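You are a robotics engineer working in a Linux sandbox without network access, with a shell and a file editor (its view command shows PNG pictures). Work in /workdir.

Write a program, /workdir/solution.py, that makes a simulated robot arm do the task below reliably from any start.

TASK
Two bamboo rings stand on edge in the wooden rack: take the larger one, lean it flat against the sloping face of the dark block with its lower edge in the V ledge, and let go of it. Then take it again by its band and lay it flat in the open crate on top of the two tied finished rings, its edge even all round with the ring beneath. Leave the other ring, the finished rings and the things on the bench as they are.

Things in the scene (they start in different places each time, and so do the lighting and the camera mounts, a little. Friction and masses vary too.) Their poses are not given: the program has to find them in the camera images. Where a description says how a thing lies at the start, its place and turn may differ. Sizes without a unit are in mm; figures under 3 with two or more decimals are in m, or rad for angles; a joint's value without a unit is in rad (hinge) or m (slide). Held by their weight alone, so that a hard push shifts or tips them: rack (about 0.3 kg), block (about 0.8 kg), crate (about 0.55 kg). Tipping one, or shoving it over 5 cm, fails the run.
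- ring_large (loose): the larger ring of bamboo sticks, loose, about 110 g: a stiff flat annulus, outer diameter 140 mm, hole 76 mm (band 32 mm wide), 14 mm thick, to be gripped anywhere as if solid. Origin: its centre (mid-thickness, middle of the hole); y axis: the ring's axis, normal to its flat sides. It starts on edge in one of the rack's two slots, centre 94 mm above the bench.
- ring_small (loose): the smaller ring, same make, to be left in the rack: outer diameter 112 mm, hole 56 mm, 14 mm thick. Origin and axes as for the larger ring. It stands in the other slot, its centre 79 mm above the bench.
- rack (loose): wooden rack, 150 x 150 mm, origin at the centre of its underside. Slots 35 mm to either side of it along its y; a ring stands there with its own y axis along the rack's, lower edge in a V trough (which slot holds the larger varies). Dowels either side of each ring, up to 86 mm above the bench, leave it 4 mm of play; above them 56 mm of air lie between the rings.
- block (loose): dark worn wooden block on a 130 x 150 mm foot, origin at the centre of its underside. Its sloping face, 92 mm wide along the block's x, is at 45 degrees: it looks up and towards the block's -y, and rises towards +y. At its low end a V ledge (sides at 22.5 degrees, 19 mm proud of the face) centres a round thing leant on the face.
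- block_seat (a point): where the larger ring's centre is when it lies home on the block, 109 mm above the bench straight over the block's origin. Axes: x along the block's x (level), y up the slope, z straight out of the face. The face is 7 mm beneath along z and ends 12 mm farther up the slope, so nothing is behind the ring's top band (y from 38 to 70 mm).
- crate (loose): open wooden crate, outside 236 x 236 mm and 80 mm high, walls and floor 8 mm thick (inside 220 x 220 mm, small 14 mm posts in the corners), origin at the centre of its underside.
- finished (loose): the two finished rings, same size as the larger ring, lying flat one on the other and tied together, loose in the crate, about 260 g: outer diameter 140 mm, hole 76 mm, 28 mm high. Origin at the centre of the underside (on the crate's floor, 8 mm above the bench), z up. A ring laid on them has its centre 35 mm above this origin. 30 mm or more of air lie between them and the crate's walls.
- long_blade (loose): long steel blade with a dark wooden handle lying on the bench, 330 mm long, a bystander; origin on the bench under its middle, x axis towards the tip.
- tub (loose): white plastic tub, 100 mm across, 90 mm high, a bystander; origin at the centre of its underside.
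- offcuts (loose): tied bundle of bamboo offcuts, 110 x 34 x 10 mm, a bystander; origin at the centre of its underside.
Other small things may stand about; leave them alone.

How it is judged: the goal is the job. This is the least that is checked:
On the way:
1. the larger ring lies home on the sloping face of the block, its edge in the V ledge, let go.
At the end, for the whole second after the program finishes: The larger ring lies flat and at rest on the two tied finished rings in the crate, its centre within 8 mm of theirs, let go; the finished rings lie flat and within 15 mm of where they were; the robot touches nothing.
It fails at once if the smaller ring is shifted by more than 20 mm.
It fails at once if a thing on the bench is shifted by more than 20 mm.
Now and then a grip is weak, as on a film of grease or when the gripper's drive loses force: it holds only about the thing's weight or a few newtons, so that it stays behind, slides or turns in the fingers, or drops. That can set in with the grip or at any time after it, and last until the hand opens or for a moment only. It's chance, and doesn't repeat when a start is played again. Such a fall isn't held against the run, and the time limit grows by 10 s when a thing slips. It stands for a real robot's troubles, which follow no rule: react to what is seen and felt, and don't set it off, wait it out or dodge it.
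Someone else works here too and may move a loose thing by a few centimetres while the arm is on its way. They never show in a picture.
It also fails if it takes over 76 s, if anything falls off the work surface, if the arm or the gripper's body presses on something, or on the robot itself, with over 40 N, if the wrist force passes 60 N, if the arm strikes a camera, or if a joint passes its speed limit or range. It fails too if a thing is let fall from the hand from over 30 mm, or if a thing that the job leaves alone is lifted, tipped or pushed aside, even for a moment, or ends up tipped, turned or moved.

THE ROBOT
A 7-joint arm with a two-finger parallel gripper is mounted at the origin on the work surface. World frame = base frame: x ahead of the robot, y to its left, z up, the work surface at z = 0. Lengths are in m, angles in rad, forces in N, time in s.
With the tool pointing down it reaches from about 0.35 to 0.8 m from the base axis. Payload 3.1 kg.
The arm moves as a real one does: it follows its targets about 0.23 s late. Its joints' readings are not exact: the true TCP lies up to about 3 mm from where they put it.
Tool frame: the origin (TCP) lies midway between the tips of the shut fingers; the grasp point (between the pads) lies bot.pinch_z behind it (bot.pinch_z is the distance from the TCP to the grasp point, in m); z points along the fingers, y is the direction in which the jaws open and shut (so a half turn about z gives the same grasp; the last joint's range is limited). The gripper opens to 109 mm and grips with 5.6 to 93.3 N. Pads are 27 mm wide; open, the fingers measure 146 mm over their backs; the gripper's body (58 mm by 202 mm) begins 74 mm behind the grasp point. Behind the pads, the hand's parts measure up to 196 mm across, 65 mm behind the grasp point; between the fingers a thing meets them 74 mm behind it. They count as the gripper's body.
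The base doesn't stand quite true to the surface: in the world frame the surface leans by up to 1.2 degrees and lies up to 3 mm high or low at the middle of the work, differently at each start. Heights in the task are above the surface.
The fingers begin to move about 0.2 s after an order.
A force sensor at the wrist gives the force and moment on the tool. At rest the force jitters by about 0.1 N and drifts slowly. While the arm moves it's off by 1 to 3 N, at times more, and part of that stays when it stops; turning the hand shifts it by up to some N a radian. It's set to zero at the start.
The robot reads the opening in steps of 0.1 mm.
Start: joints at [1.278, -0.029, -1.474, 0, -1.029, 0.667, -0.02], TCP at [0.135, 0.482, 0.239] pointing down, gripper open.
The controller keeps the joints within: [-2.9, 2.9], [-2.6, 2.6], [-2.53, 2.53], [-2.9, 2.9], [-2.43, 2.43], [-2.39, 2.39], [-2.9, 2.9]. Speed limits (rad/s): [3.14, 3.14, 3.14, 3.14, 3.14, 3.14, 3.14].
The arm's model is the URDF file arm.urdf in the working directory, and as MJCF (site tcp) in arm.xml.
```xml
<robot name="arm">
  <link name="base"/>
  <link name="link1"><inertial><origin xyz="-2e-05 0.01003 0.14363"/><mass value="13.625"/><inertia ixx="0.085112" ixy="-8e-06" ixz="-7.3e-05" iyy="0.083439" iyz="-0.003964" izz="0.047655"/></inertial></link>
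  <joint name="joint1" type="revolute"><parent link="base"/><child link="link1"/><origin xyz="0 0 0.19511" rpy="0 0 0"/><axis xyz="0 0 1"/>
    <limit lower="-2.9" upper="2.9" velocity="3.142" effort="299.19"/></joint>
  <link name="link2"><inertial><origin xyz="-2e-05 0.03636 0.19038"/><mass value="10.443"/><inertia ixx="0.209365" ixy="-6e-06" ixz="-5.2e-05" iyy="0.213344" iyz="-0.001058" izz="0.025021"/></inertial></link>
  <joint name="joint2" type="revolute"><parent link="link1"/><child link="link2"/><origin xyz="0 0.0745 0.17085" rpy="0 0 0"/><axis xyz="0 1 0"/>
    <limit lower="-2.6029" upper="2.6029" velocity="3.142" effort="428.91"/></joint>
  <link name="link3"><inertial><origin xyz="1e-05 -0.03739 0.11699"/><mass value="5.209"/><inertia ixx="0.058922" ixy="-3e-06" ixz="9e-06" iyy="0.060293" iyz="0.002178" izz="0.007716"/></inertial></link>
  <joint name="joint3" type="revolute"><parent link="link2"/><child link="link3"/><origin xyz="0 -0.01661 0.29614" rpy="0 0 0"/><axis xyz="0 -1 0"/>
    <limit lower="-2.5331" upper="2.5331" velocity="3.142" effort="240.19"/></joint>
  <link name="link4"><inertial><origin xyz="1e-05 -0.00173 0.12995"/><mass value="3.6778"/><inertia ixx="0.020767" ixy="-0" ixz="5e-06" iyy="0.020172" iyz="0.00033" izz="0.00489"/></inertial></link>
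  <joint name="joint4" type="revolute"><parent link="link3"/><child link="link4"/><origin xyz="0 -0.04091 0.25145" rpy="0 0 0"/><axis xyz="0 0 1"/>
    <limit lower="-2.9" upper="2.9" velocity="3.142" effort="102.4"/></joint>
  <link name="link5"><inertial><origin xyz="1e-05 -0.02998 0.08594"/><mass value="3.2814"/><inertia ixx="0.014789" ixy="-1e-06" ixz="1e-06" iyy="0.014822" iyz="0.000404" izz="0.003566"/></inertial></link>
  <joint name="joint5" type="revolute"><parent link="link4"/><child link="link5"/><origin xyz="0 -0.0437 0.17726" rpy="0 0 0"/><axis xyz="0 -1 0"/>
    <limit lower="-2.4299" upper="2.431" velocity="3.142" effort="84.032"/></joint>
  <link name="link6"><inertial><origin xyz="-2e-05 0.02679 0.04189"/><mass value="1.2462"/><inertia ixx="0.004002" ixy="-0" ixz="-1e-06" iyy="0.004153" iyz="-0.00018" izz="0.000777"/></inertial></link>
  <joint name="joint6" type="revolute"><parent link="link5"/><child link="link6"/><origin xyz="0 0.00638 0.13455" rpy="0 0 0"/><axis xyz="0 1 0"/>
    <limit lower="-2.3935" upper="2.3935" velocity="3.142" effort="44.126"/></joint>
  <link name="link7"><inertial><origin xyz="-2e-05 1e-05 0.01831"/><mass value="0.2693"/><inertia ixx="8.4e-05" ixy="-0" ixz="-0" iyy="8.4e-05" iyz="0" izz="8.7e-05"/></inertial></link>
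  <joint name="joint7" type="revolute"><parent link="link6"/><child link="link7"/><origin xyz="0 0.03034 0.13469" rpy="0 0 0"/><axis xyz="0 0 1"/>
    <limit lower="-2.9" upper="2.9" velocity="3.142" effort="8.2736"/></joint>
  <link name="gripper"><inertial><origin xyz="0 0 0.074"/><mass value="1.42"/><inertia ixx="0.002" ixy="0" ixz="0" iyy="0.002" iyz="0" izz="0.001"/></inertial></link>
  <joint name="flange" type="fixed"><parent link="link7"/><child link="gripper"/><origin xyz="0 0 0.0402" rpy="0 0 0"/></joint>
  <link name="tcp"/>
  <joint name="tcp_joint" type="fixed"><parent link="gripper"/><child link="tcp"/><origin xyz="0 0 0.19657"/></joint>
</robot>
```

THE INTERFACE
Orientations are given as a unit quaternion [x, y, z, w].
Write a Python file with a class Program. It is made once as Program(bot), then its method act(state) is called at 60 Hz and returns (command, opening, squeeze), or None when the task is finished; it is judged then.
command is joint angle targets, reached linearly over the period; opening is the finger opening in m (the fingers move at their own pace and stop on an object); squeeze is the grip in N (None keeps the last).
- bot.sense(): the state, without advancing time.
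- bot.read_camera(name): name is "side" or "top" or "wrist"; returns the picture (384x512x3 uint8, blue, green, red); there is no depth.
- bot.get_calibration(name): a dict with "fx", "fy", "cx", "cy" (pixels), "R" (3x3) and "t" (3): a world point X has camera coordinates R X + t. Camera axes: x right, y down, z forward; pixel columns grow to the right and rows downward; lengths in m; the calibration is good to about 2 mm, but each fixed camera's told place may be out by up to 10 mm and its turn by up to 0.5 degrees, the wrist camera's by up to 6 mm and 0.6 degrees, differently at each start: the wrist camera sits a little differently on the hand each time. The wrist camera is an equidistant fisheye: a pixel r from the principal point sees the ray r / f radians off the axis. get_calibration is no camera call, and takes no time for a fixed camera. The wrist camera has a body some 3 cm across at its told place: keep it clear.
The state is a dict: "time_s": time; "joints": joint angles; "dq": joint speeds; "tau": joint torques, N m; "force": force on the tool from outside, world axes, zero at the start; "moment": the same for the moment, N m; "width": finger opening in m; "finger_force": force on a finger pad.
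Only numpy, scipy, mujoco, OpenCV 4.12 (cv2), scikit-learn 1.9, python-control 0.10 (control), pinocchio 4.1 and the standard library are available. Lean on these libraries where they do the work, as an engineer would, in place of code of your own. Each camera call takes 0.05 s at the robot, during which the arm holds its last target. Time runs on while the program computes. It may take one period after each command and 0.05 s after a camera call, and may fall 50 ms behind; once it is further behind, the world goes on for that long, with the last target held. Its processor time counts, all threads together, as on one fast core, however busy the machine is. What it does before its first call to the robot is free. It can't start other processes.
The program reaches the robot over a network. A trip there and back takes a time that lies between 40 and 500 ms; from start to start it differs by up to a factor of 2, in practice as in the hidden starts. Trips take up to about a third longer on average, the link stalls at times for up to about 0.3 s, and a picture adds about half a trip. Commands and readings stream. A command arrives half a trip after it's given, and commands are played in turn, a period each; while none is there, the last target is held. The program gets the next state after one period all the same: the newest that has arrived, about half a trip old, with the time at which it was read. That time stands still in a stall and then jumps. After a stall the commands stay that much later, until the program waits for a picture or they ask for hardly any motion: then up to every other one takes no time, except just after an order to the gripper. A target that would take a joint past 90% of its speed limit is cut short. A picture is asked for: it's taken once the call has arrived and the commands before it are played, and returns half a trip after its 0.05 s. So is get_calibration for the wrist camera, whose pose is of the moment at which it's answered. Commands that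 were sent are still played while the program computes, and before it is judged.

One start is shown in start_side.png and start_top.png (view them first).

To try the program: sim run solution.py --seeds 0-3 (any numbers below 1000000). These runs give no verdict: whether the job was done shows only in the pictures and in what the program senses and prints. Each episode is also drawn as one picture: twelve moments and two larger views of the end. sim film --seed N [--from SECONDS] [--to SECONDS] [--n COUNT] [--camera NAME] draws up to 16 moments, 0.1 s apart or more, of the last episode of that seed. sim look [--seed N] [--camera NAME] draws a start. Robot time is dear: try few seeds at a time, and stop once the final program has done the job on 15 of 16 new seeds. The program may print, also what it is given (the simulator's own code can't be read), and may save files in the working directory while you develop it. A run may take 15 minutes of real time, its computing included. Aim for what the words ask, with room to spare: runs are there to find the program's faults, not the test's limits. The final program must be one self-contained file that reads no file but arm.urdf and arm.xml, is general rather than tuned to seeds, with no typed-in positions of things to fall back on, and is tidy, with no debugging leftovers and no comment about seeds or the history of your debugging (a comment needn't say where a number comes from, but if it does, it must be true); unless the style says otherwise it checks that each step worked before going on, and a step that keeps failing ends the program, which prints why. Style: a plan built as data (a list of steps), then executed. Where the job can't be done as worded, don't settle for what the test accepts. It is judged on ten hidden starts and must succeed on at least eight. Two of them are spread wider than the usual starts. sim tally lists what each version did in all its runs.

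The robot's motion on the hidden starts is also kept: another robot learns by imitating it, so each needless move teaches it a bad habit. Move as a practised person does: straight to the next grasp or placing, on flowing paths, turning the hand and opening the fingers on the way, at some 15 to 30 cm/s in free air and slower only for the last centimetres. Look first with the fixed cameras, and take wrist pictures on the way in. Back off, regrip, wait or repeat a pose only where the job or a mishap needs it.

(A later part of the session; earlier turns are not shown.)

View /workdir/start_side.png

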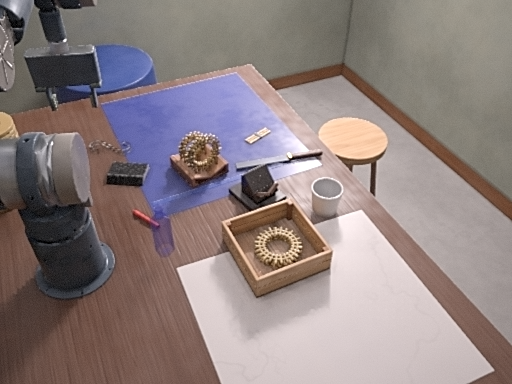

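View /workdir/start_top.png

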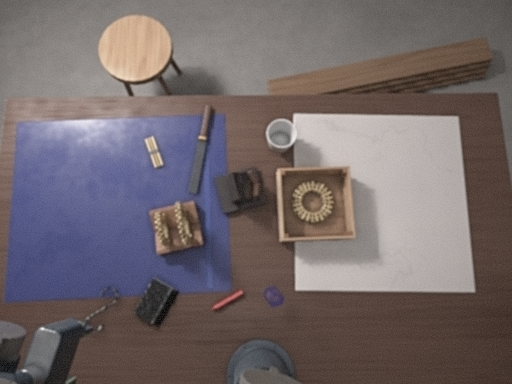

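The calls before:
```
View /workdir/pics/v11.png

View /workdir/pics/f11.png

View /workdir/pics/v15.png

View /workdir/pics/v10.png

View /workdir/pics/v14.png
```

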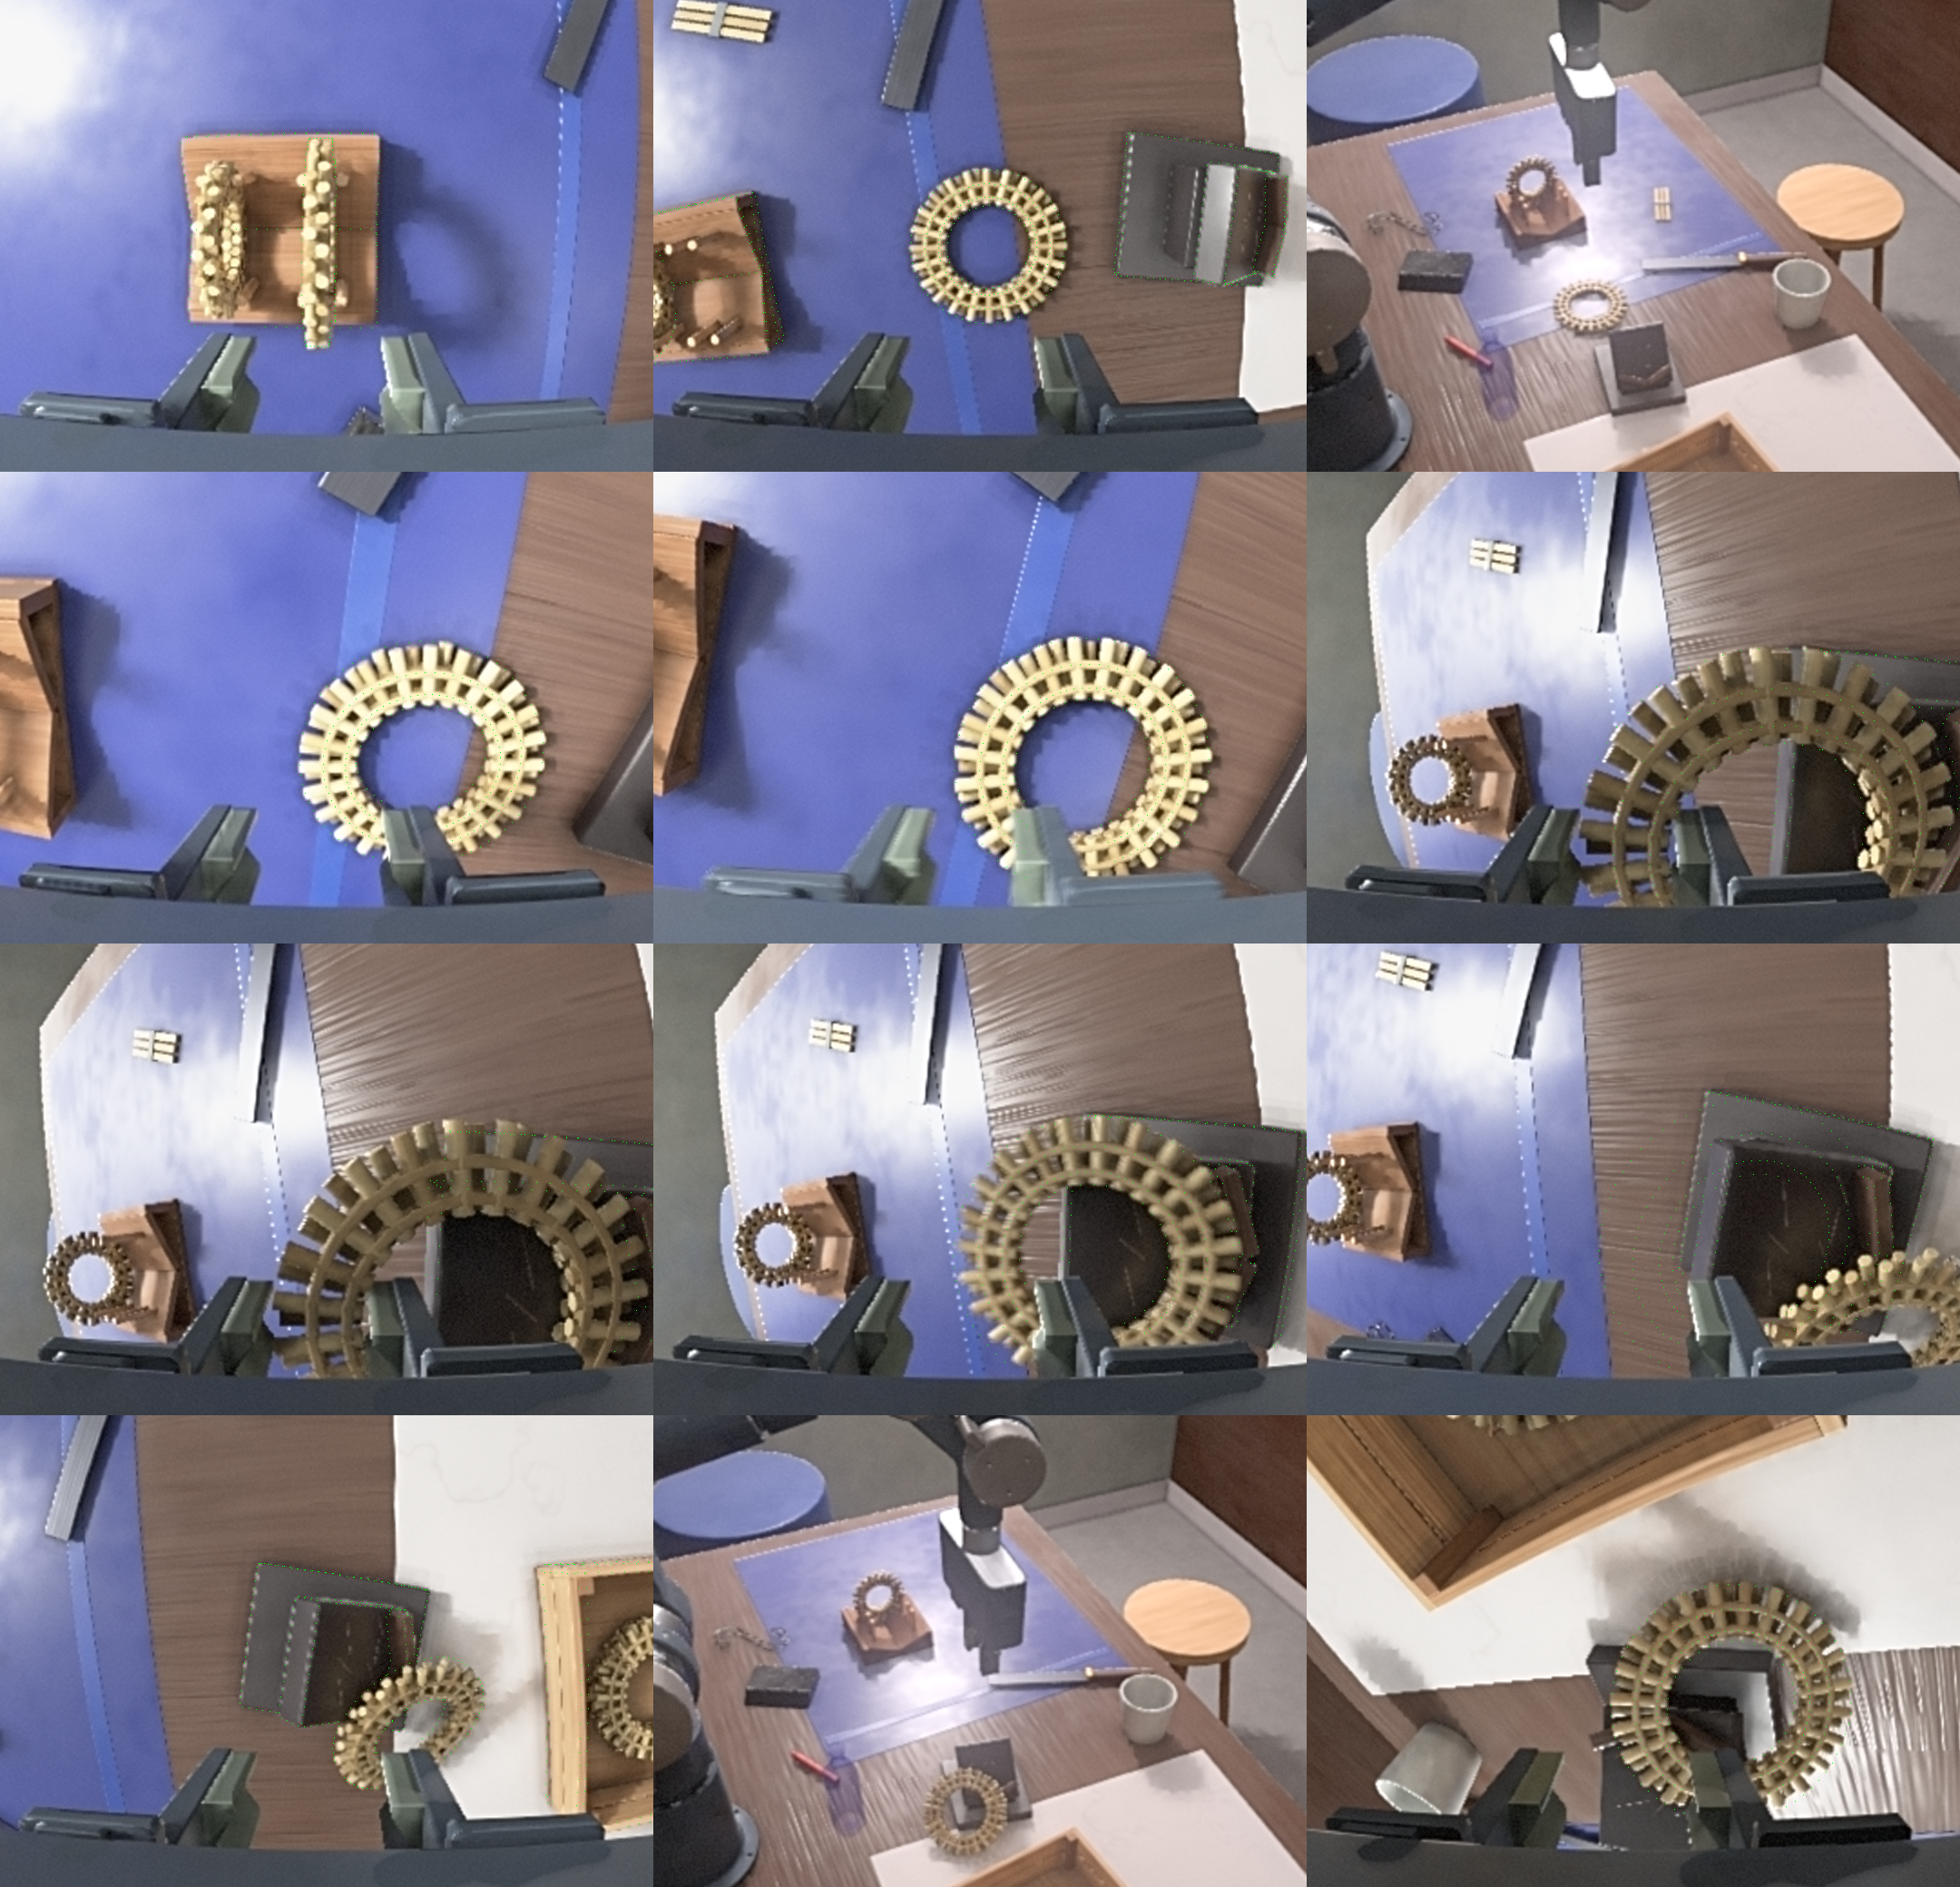

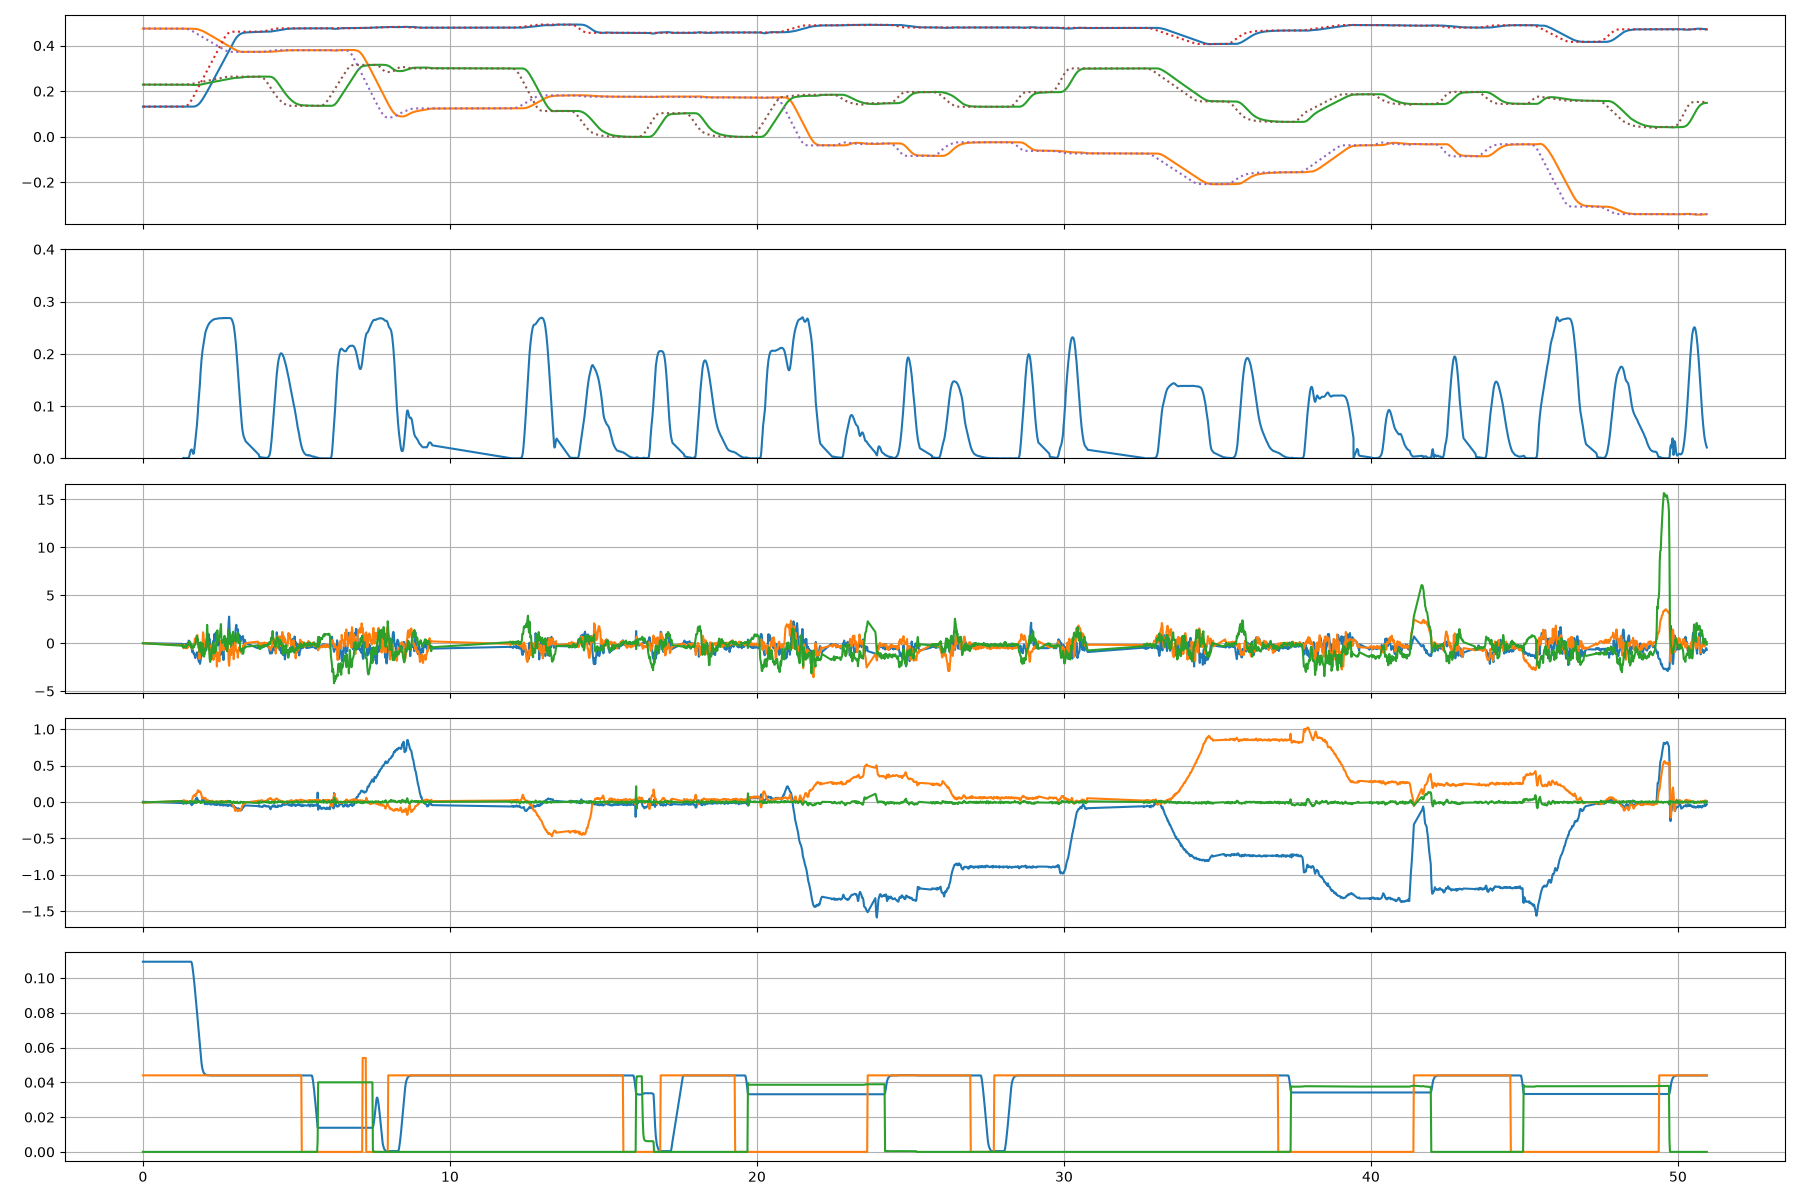

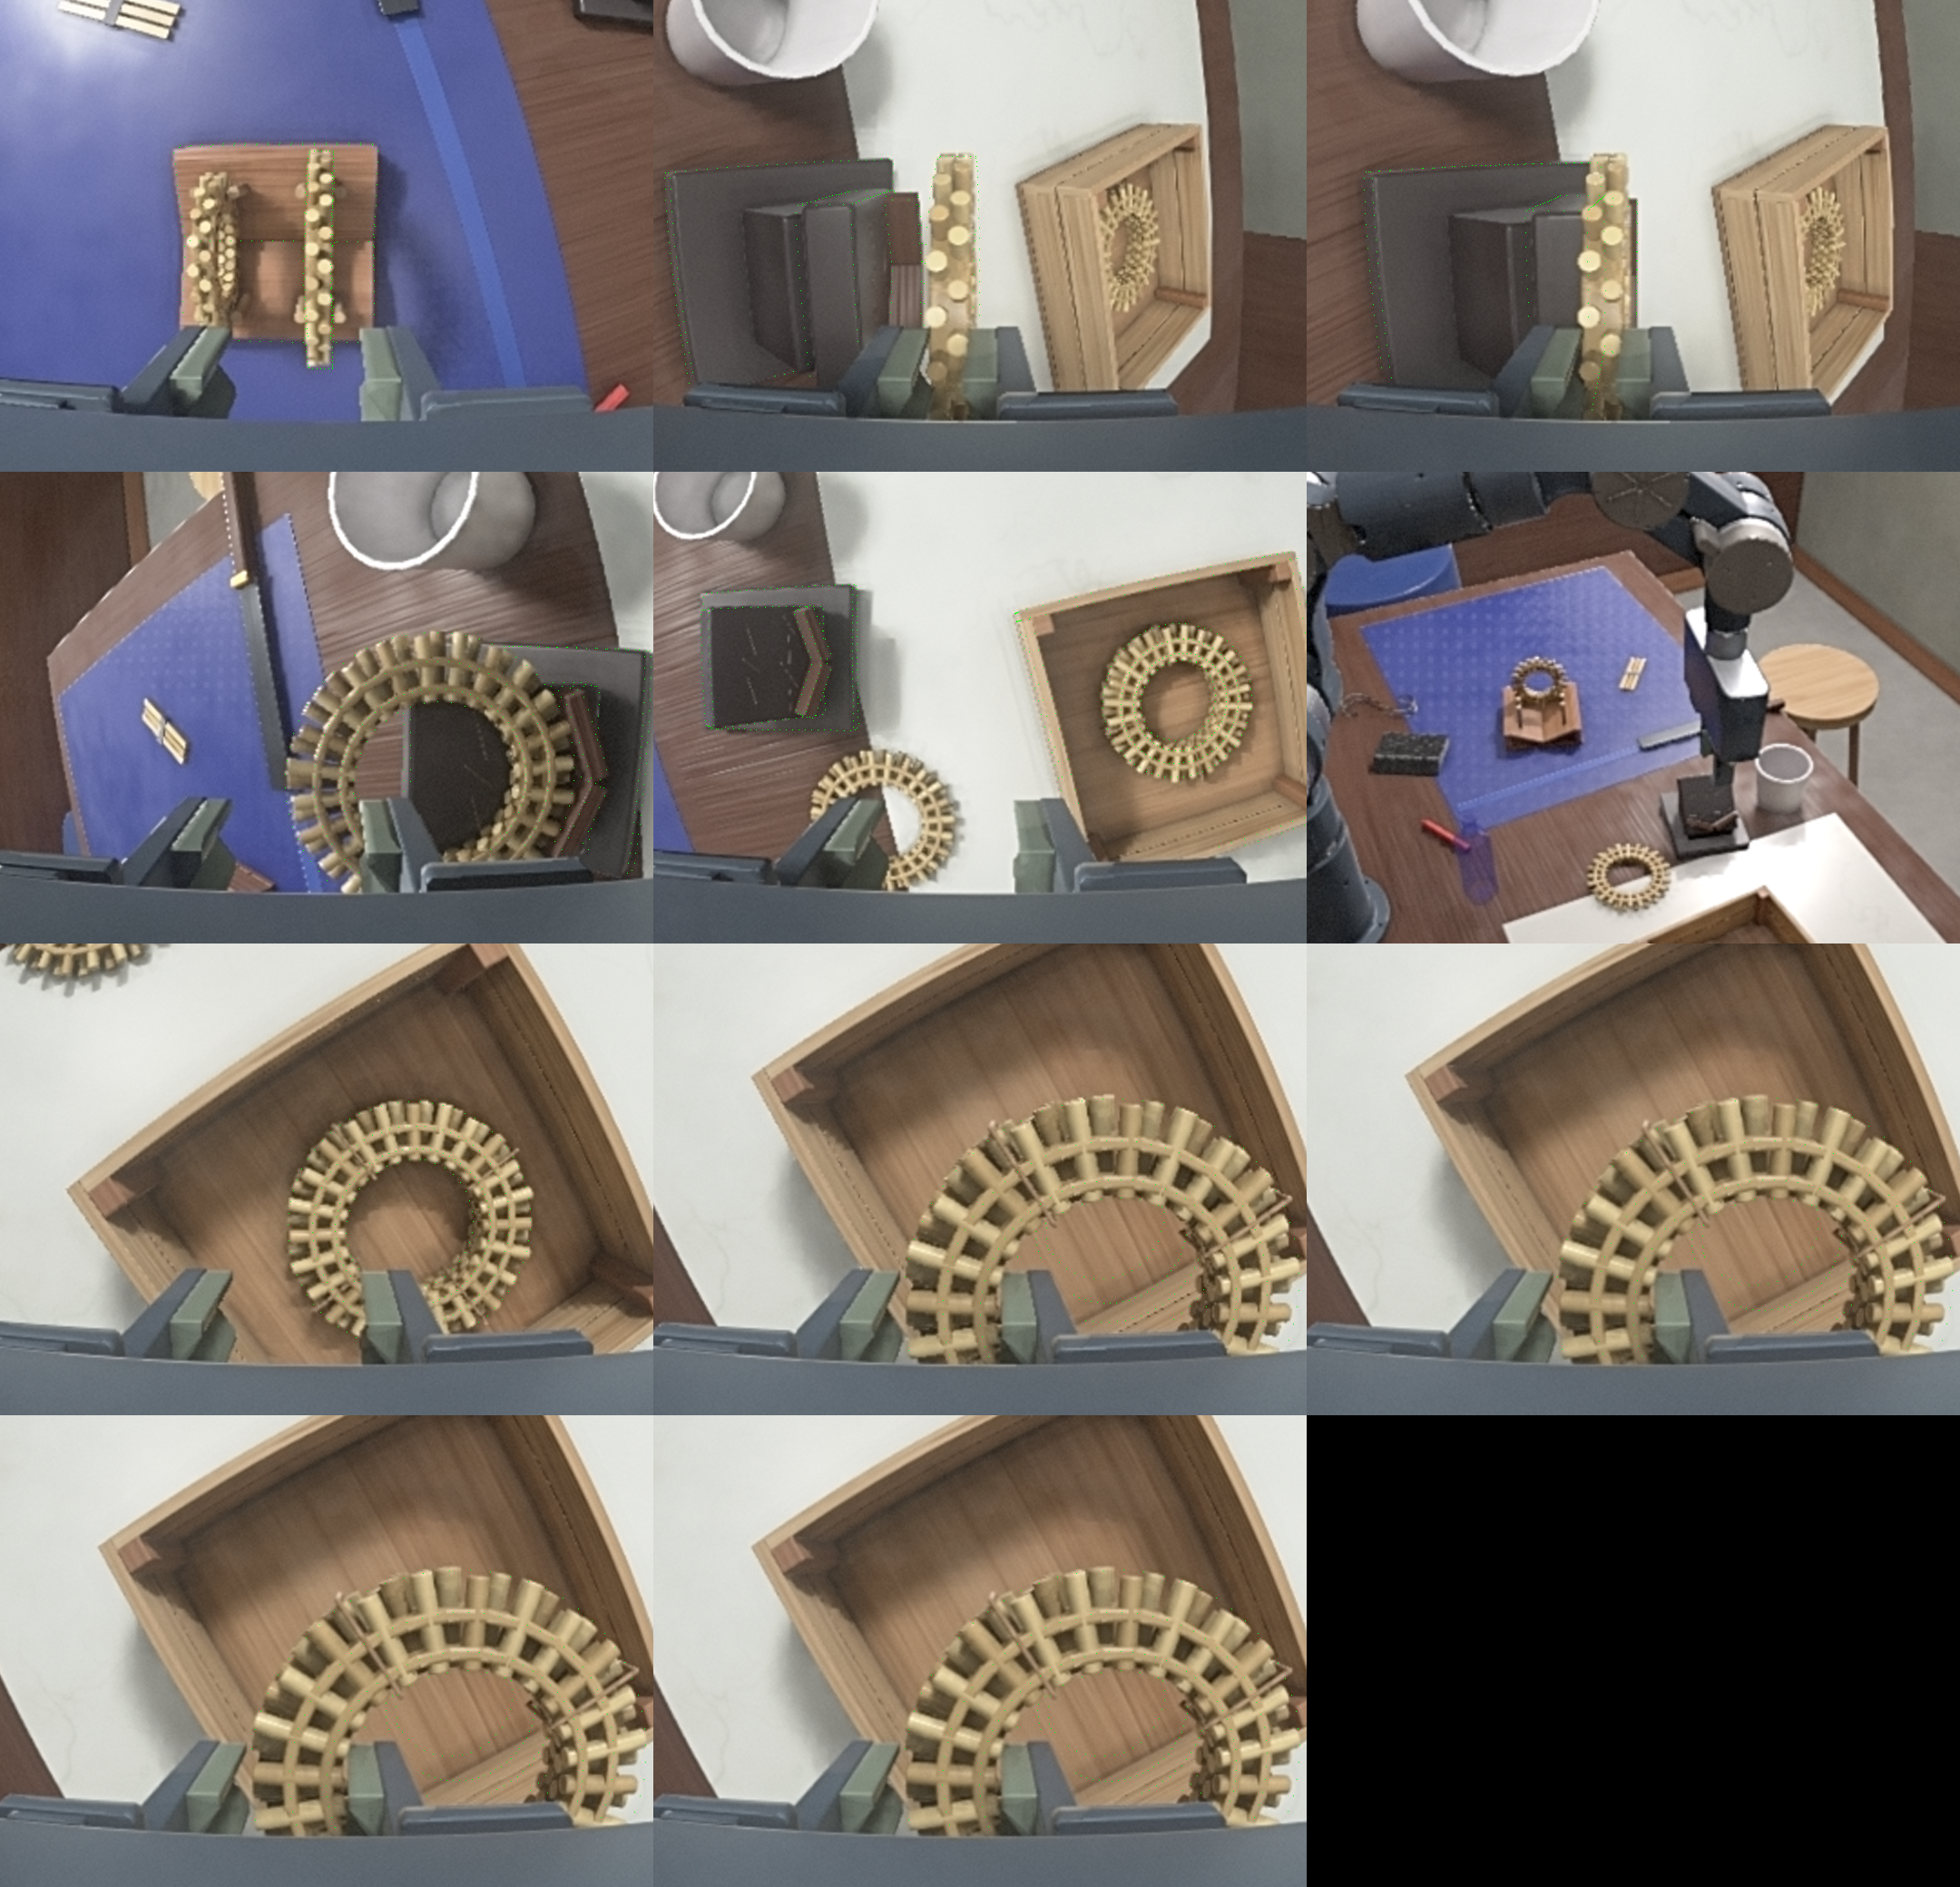

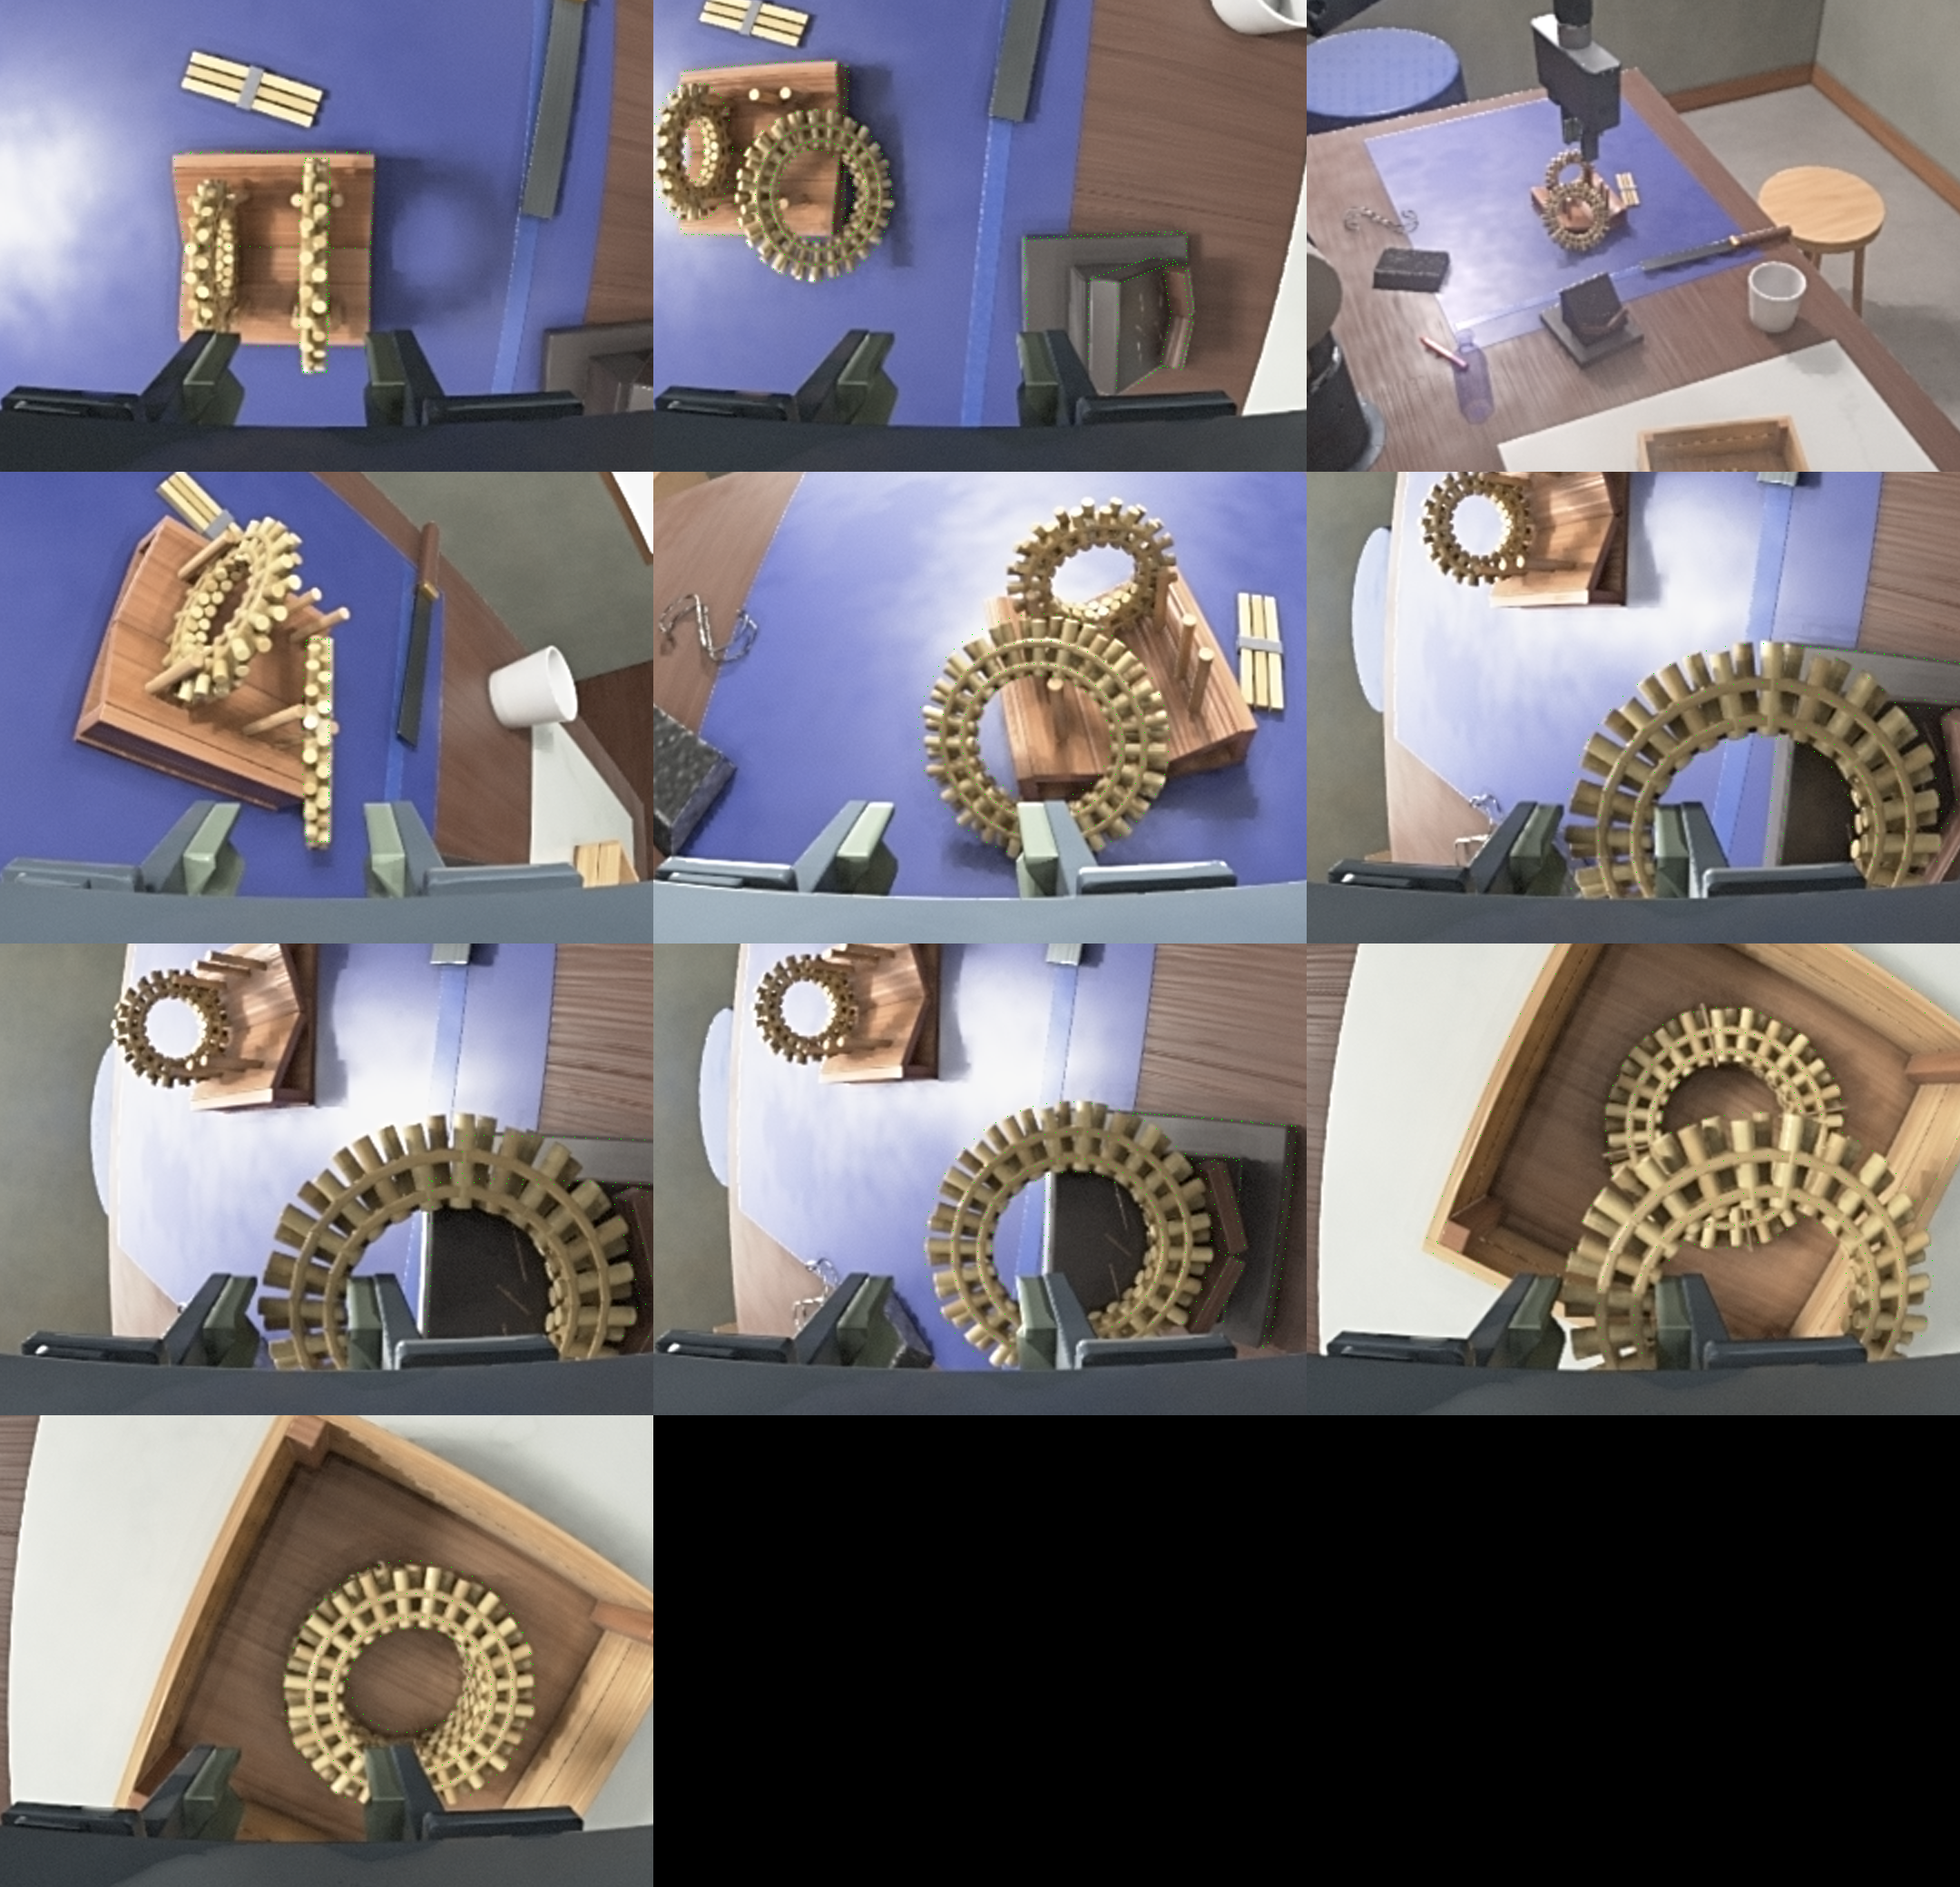

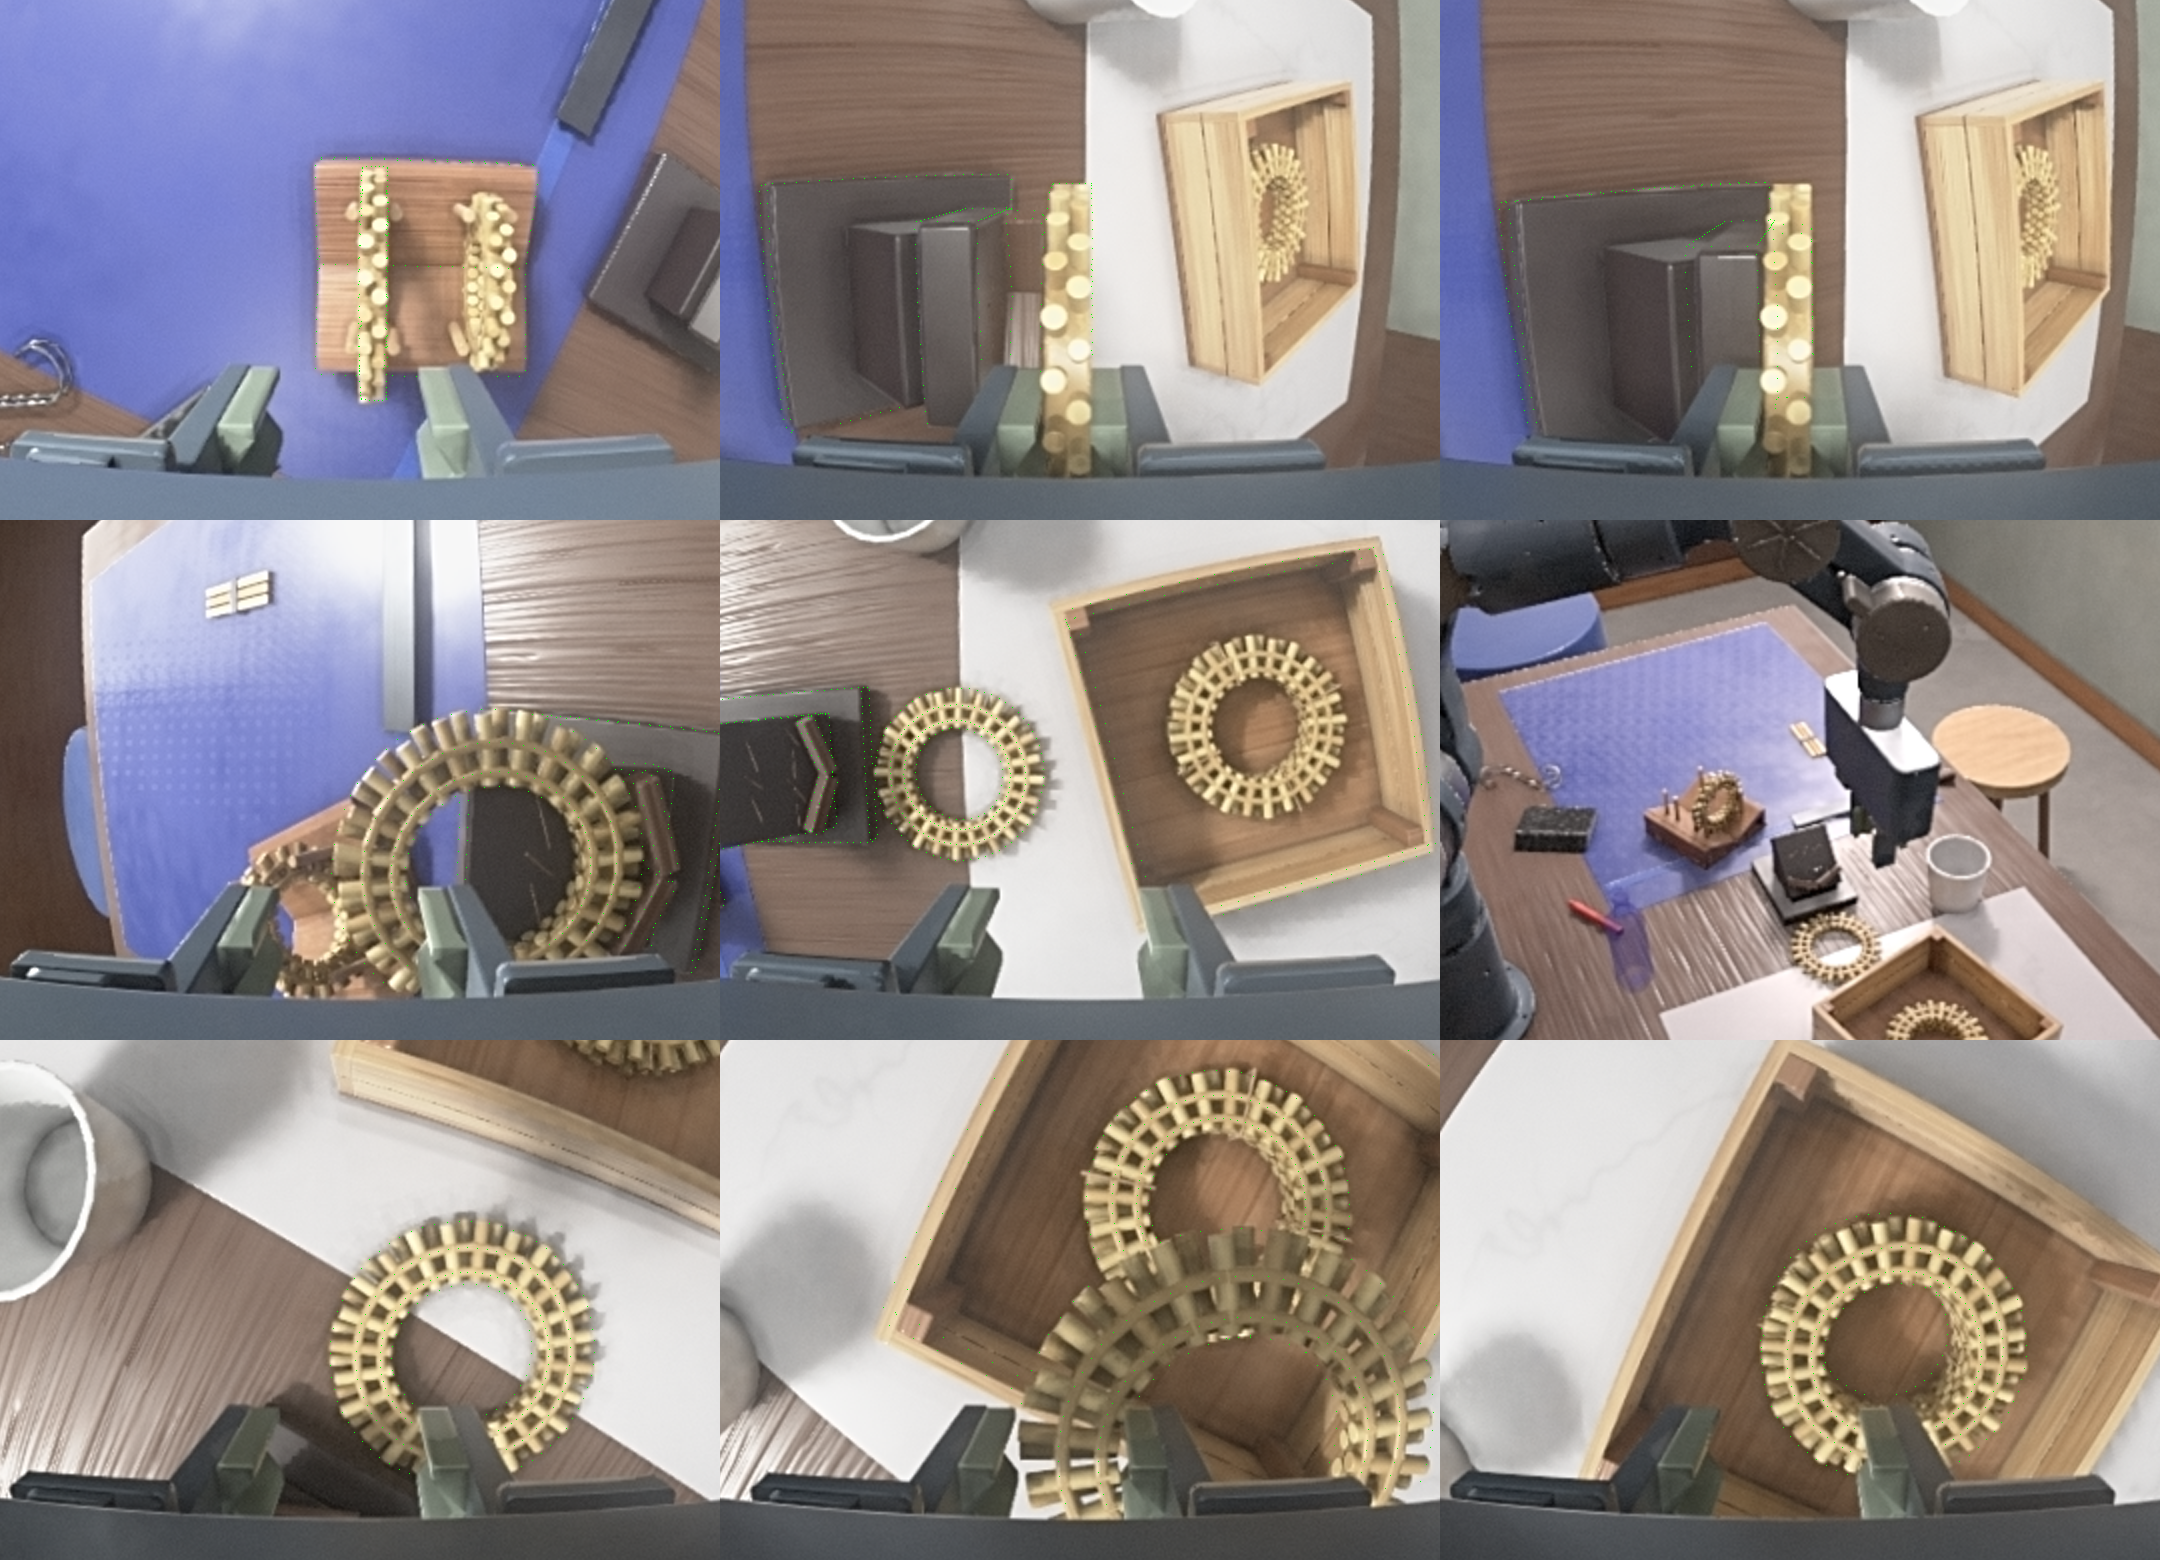

